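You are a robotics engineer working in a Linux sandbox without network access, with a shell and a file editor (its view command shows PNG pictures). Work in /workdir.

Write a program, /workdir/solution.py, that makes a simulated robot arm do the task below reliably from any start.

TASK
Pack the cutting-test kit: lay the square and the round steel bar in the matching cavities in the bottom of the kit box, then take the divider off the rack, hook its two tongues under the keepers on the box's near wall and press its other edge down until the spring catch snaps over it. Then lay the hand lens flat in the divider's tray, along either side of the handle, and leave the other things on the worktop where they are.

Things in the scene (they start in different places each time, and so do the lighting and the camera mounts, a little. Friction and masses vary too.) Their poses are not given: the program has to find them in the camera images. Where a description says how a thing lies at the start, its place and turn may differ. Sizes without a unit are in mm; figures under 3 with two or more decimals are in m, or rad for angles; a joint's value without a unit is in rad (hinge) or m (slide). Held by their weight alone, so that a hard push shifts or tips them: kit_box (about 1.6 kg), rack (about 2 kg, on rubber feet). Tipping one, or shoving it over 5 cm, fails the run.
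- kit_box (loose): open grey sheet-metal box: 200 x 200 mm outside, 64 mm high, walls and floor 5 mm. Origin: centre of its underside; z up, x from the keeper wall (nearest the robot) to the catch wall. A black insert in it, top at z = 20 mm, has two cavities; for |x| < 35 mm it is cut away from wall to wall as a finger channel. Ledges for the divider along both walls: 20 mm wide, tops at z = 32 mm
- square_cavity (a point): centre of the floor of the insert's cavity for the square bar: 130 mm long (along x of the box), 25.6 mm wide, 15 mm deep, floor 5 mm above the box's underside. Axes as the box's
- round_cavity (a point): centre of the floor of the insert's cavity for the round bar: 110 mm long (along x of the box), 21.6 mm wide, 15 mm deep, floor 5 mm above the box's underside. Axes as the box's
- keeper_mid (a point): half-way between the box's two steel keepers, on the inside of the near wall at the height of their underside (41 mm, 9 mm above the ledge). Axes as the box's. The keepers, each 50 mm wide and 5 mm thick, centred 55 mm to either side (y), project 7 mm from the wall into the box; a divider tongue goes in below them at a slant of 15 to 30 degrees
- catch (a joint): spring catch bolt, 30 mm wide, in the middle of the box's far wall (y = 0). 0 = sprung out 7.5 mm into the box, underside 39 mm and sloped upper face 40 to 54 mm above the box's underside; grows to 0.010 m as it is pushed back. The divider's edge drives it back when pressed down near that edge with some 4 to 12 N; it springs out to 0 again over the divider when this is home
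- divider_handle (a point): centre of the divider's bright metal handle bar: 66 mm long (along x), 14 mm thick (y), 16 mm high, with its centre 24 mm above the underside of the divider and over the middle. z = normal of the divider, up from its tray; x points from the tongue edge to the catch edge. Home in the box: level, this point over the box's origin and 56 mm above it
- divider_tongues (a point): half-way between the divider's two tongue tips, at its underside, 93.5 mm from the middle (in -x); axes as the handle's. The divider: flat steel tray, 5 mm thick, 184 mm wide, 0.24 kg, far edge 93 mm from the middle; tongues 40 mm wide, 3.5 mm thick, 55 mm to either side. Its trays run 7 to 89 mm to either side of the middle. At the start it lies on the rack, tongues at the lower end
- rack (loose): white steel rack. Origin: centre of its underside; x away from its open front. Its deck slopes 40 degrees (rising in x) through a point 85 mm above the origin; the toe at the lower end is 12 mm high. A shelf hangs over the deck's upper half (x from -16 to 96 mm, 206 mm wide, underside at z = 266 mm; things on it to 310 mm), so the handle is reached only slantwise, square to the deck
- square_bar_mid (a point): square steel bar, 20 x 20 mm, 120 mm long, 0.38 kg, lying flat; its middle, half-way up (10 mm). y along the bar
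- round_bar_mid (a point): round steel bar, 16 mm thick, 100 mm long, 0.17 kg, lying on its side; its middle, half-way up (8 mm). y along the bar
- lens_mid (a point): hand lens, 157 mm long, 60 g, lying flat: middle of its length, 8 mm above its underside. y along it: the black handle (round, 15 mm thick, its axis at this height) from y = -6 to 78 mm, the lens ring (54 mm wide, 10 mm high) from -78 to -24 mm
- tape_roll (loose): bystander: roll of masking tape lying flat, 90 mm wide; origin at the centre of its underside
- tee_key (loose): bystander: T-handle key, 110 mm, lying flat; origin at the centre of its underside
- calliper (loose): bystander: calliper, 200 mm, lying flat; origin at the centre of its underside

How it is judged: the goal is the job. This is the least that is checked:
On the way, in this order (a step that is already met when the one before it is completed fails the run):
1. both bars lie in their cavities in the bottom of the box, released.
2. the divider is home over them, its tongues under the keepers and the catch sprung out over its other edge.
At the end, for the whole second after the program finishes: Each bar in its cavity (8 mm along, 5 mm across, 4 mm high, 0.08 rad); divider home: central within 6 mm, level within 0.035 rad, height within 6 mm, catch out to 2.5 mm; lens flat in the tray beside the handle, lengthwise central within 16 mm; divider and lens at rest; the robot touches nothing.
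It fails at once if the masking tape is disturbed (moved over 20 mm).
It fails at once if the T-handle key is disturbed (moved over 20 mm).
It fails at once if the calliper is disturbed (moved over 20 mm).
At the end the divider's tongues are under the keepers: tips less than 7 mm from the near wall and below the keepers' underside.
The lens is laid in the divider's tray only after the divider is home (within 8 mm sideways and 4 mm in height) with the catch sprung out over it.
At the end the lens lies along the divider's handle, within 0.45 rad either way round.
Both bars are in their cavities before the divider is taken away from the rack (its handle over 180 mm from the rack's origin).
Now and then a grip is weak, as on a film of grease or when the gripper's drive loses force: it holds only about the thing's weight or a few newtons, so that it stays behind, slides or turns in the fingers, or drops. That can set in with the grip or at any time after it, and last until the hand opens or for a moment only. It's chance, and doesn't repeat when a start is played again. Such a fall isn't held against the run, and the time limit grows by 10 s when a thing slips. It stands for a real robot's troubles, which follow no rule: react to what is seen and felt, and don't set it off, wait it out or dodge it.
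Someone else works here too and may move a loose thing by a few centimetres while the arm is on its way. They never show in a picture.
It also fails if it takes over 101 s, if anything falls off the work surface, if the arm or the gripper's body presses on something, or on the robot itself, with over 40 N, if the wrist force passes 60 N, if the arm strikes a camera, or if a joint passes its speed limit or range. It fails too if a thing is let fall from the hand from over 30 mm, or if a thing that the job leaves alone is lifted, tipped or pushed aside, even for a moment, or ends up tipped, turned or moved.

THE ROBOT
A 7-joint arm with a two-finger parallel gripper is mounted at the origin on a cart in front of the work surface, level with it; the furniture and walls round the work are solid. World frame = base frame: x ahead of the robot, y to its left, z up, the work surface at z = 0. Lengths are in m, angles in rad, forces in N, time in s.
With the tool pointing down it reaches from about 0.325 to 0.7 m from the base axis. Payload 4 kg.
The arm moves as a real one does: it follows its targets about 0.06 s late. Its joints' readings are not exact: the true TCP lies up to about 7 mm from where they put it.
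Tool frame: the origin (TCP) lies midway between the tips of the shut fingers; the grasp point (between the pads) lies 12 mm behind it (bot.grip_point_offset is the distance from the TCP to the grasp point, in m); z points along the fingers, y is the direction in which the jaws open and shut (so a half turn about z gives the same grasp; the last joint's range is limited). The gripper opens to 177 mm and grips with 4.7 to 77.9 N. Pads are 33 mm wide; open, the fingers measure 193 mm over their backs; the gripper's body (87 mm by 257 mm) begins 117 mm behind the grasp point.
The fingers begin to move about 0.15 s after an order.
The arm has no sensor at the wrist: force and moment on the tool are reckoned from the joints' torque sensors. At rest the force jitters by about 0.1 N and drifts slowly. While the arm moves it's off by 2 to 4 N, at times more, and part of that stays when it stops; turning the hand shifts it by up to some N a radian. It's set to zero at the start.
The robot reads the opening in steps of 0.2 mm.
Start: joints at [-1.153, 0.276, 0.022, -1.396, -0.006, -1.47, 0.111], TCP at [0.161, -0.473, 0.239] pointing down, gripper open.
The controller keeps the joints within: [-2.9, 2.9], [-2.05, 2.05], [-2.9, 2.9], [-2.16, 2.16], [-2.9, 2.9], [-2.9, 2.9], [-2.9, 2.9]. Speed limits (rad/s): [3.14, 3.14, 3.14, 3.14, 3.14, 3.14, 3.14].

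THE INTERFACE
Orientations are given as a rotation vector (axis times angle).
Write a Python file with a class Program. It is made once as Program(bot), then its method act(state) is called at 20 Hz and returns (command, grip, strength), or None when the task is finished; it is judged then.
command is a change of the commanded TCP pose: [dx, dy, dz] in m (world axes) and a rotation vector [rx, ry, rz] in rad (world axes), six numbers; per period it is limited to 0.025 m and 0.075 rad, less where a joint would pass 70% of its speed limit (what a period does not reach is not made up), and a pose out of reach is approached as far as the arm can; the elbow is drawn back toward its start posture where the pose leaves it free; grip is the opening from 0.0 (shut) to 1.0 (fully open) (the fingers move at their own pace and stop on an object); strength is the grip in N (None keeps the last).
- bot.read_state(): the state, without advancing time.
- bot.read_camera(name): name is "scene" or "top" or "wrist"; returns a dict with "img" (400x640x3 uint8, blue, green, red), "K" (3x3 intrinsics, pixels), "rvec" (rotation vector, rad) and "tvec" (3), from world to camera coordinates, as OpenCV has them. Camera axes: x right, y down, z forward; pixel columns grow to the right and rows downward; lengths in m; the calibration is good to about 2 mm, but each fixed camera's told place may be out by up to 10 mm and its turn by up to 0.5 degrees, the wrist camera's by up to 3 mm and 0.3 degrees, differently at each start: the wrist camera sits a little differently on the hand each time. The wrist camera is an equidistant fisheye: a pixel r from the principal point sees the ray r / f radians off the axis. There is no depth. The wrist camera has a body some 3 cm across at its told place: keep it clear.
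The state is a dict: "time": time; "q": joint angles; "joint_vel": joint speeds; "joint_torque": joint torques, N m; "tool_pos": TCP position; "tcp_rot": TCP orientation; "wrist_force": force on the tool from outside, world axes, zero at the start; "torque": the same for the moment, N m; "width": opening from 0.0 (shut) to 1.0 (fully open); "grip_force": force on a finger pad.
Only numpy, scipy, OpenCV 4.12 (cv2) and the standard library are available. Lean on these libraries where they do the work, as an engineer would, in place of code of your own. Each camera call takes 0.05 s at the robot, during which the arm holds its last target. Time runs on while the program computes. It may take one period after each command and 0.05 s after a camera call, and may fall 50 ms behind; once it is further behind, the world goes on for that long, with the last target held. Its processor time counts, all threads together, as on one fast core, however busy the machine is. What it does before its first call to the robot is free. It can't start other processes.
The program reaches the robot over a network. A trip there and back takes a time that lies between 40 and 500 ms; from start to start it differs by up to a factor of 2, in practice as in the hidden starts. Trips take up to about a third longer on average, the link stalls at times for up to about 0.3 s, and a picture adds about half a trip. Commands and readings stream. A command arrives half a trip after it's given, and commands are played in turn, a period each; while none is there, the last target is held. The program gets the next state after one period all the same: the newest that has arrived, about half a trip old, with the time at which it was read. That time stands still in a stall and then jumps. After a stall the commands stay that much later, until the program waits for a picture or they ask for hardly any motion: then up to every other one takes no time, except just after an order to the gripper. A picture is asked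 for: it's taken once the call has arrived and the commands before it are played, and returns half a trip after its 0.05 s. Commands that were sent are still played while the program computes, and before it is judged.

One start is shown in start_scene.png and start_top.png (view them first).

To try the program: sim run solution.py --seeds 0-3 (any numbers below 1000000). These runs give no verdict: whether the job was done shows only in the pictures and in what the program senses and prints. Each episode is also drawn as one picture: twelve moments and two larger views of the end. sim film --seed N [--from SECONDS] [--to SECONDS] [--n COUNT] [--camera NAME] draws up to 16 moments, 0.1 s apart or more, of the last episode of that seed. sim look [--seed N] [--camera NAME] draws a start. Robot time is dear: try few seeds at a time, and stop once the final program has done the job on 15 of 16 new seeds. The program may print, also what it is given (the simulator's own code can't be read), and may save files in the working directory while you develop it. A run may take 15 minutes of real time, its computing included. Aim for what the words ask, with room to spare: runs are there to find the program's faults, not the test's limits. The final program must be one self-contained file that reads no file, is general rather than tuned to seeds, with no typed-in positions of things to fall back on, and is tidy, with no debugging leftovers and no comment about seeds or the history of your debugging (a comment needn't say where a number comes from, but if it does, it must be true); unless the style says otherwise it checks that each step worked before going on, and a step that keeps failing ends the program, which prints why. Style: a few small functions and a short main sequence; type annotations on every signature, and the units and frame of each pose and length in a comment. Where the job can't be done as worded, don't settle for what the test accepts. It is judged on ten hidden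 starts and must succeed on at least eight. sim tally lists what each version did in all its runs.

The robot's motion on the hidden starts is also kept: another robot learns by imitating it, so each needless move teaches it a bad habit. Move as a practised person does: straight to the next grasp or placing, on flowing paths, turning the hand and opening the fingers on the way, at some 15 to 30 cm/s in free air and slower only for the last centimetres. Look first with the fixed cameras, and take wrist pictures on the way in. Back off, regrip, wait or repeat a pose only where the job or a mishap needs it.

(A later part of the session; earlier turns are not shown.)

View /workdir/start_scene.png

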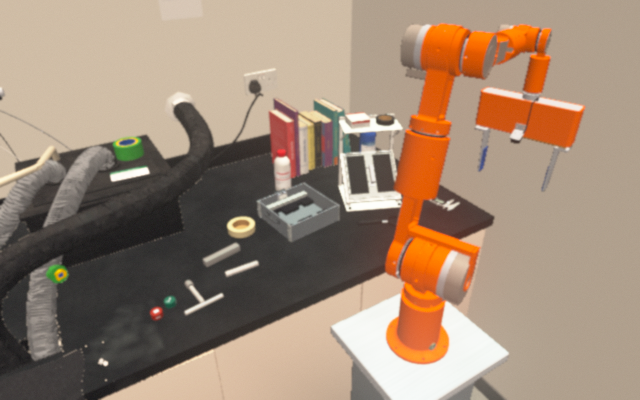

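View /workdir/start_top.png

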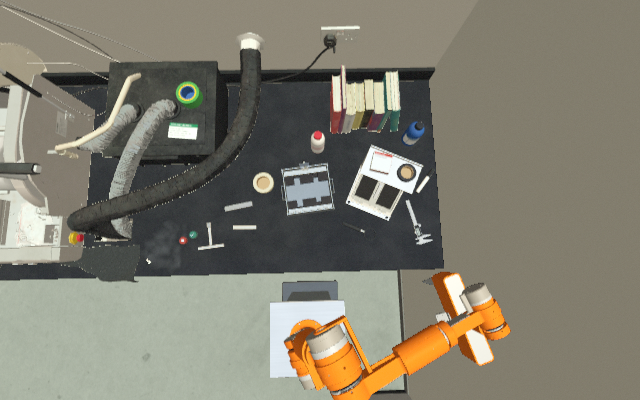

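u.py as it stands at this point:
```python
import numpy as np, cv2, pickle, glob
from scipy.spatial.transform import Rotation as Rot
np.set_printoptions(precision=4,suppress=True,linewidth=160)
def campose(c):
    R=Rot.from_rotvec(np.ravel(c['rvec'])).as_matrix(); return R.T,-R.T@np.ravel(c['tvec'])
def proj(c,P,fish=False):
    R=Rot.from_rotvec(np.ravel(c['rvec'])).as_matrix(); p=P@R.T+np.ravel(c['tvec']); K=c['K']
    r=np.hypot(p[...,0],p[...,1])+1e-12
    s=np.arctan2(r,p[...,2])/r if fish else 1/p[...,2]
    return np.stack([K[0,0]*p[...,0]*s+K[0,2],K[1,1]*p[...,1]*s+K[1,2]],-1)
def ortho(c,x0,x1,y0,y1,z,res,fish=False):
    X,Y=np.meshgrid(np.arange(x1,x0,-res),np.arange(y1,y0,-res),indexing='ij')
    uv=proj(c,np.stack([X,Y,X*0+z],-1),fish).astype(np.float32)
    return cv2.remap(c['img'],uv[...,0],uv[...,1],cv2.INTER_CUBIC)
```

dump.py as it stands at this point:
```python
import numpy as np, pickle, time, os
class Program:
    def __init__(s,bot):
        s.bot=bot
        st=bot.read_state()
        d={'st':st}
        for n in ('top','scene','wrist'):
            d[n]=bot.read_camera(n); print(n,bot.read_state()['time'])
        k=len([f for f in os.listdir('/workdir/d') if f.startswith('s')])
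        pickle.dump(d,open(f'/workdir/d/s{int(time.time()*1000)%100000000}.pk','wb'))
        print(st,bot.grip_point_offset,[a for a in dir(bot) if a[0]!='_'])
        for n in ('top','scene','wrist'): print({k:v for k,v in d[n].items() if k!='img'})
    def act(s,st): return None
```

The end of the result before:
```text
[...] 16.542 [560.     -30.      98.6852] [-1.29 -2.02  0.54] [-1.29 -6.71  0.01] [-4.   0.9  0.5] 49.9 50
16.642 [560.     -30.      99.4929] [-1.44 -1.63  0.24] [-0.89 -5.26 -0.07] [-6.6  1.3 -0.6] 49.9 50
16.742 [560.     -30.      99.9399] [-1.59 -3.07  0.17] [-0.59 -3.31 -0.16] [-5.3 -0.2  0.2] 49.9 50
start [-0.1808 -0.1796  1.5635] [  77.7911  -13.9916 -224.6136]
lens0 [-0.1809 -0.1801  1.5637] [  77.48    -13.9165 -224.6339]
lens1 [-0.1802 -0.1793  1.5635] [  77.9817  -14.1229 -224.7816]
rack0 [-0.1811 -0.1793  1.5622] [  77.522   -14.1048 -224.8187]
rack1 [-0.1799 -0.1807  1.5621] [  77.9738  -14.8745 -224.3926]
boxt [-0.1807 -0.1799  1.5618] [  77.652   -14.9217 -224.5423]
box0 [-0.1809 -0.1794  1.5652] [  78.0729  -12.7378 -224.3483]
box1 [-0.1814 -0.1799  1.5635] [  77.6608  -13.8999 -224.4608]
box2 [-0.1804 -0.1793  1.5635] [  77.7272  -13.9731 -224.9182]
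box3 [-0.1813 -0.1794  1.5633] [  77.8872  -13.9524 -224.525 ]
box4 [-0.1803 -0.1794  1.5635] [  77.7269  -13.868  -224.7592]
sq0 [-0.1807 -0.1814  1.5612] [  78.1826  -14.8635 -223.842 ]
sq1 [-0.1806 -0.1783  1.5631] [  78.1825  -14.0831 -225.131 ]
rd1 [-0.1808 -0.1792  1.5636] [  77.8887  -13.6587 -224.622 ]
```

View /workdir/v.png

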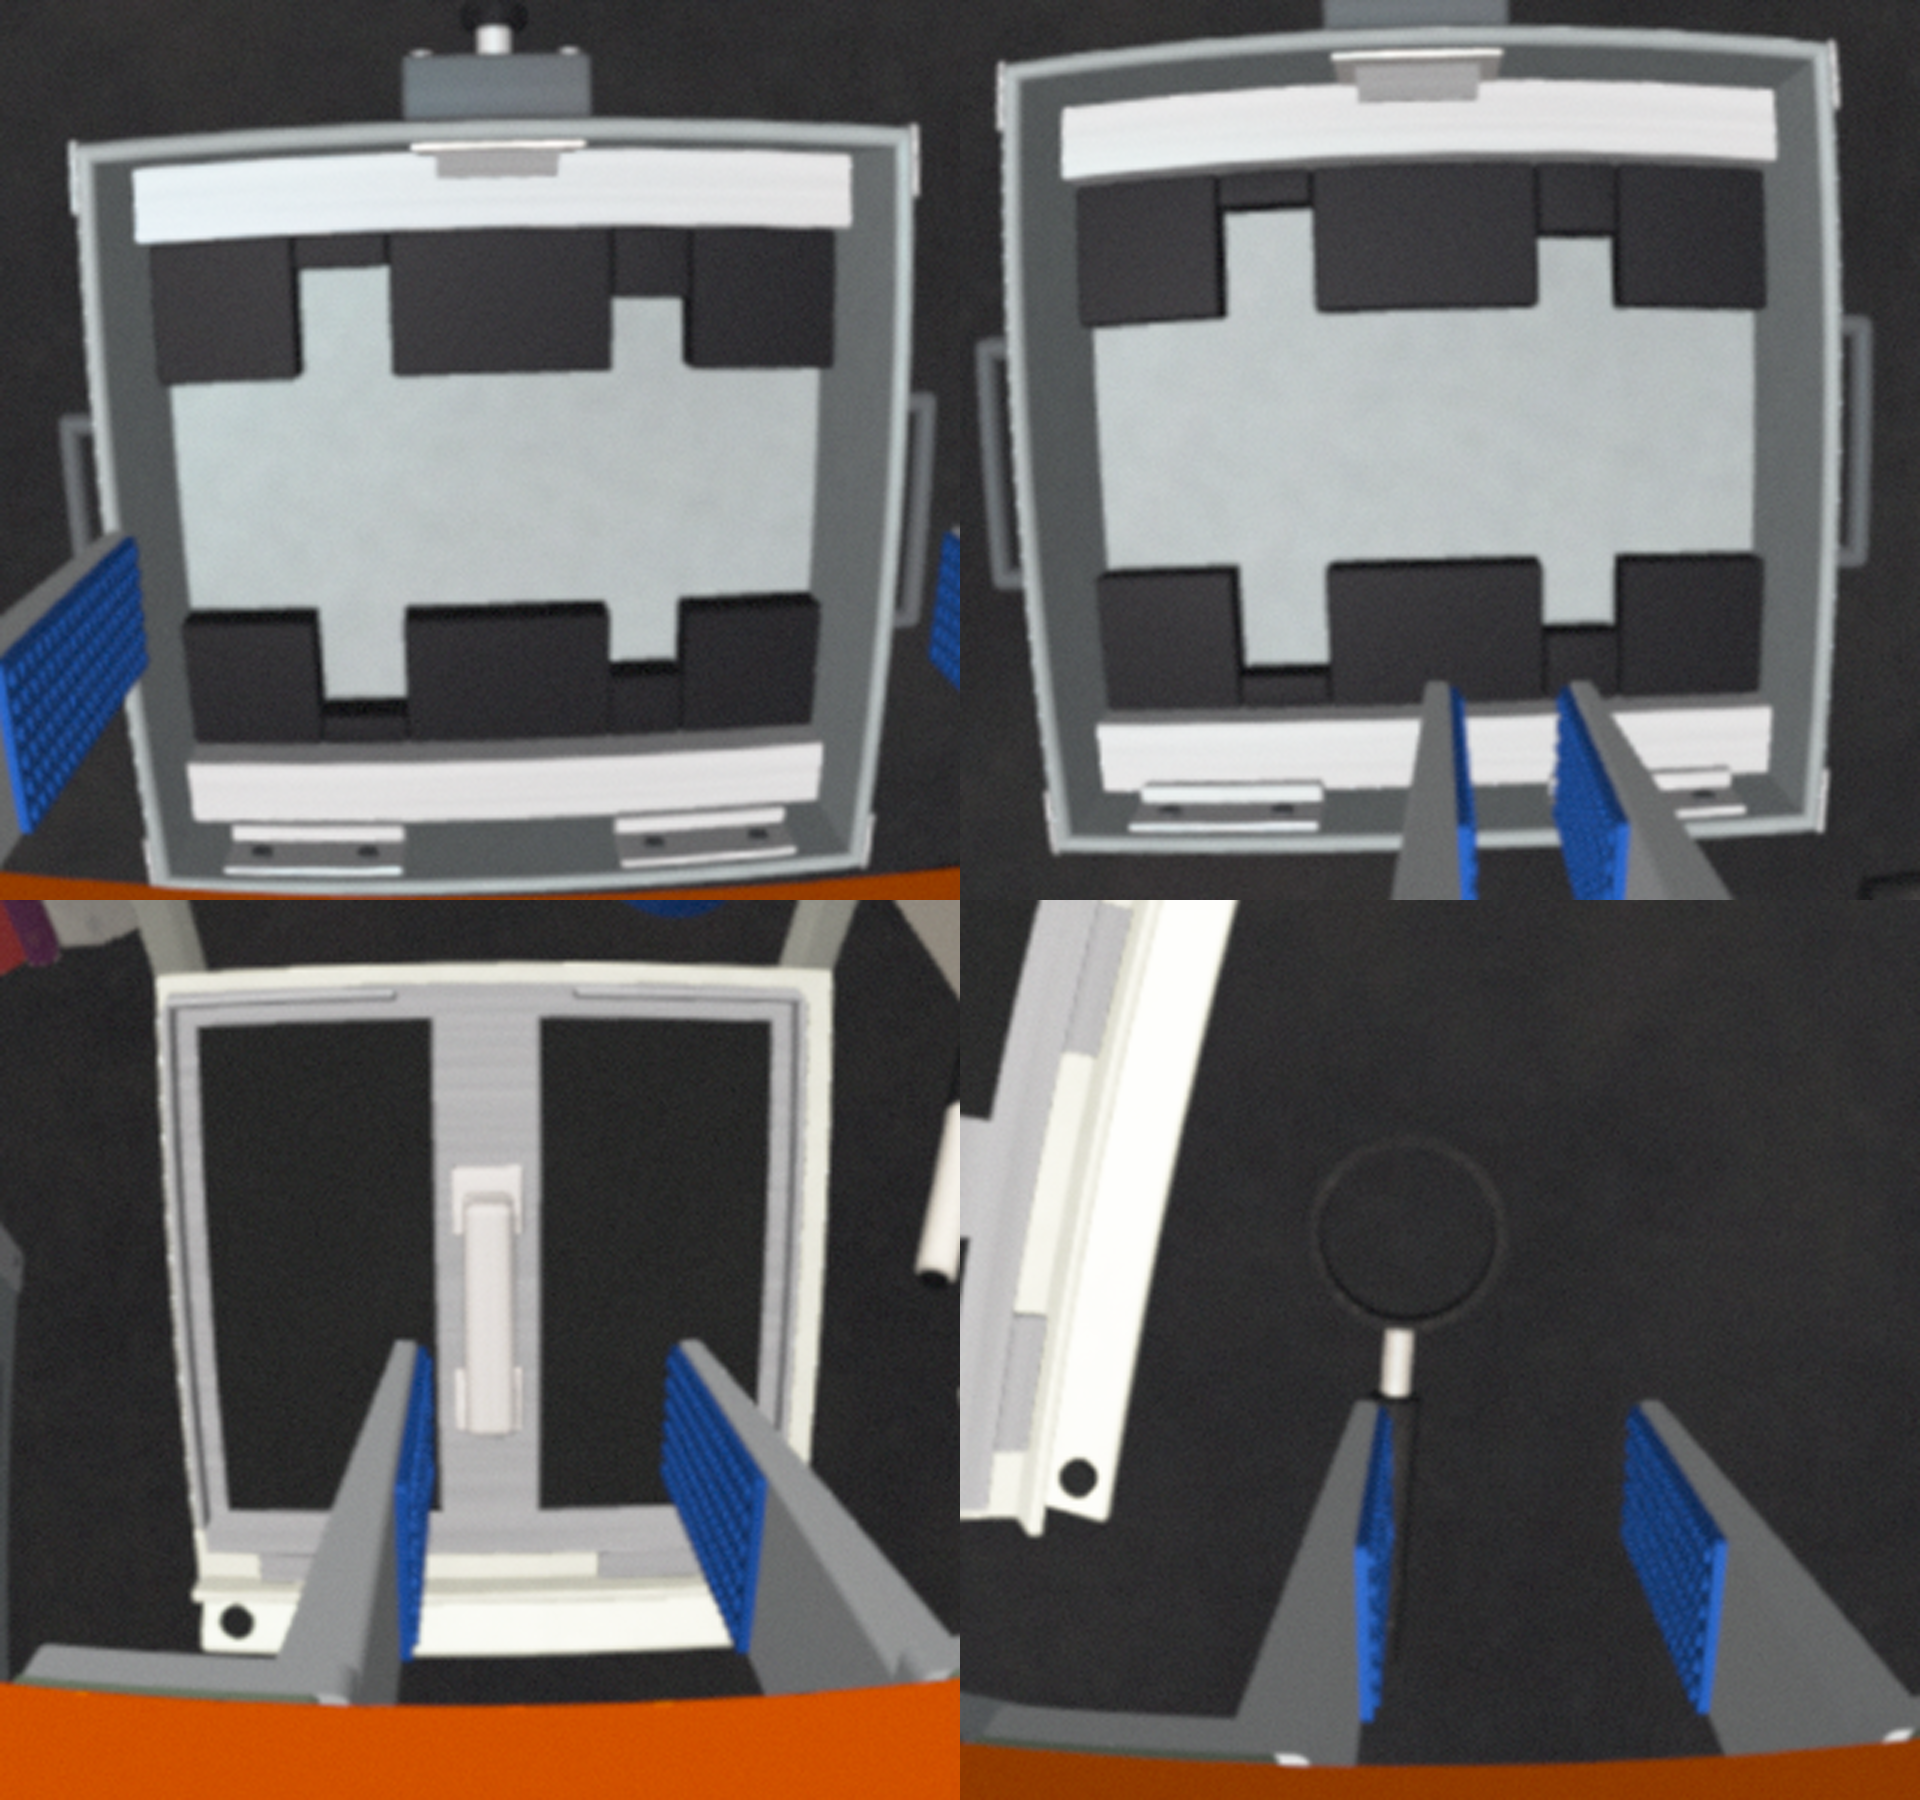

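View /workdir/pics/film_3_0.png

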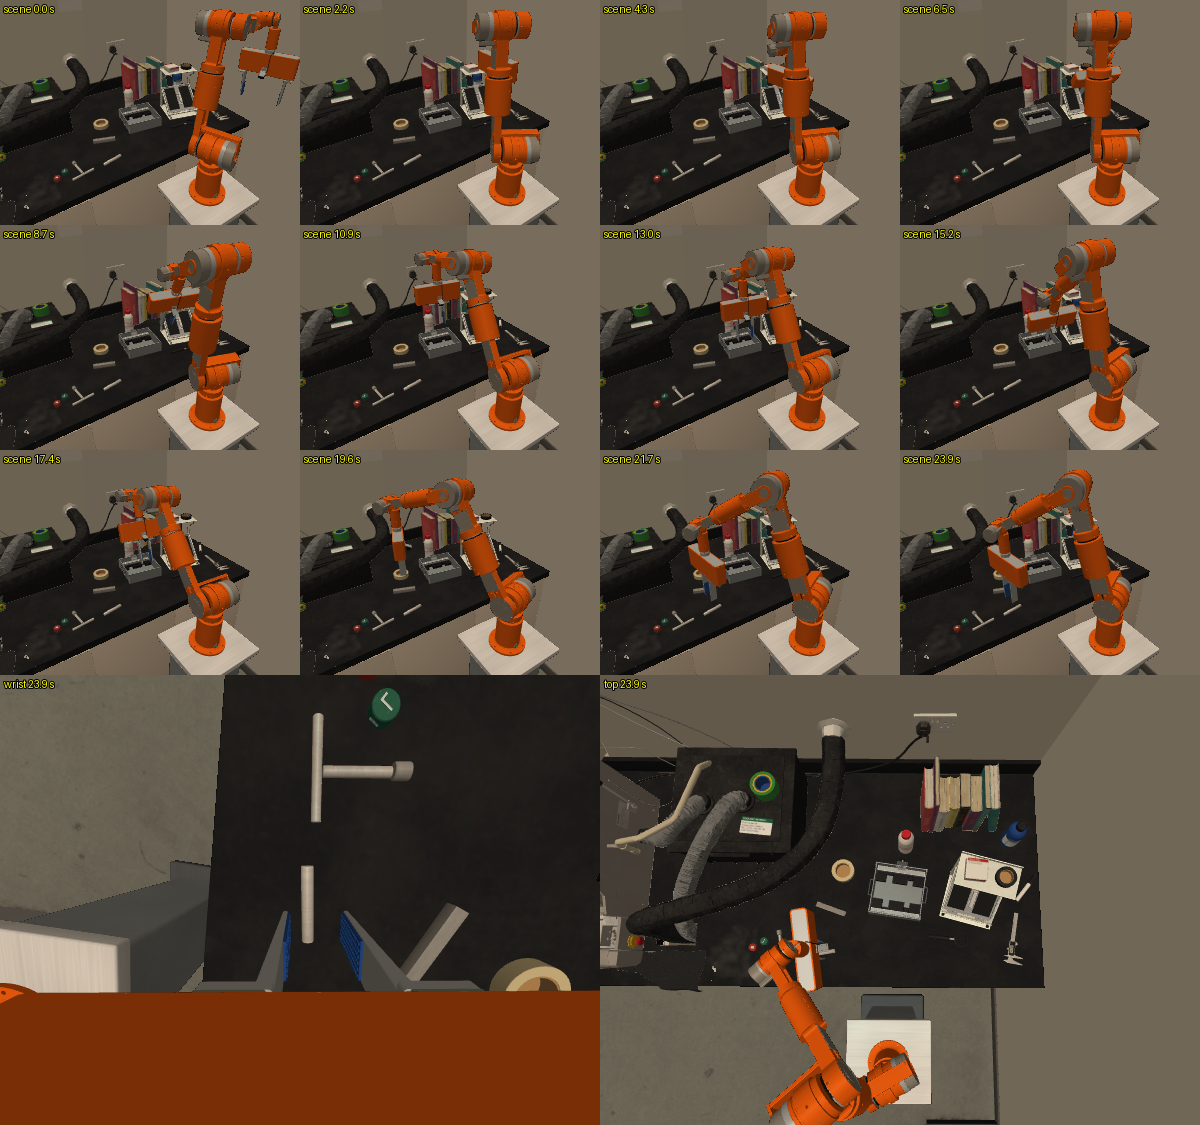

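```bash
cd /workdir; sed -i '/print(/d' dump.py; sed -i "s/for n in ('top','scene','wrist'):/for n in ('top','scene','wrist'): d[n]=bot.read_camera(n)/" dump.py; sim run dump.py --seeds 2-13 | tail -1; python3 -c "
from u import *
o=[];w=[]
for f in sorted(glob.glob('d/s*.pk')):
    d=pickle.load(open(f,'rb')); print(d['st']['tool_pos'],d['st']['time'])
    o.append(ortho(d['top'],.28,.82,-.55,.5,0,.00165)); w.append(np.hstack([d['wrist']['img'][215:335,150:230],d['wrist']['img'][215:335,470:550]]))
cv2.imwrite('v.png',(255*(np.vstack([np.hstack(o[i:i+3]) for i in range(2,14,3)])/255)**.7).astype(np.uint8))
cv2.imwrite('v2.png',cv2.resize(np.vstack([np.hstack(w[:2]),np.hstack(w[2:4])]),None,fx=5,fy=5,interpolation=cv2.INTER_CUBIC))
"
```

View /workdir/v.png

View /workdir/v2.png

```text
12 run
[ 0.1642 -0.4715  0.2368] 0.0
[ 0.1642 -0.4715  0.2369] 0.0
[ 0.1642 -0.4715  0.2368] 0.0
[ 0.1642 -0.4715  0.2368] 0.0
[ 0.1642 -0.4715  0.2368] 0.0
[ 0.1642 -0.4715  0.2368] 0.0
[ 0.1642 -0.4715  0.2368] 0.0
[ 0.1642 -0.4715  0.2369] 0.0
[ 0.1642 -0.4715  0.2369] 0.0
[ 0.1642 -0.4715  0.2369] 0.0
[ 0.1642 -0.4715  0.2368] 0.0
[ 0.1642 -0.4715  0.2368] 0.0
[ 0.1642 -0.4715  0.2369] 0.0
[ 0.1642 -0.4715  0.2368] 0.0
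```

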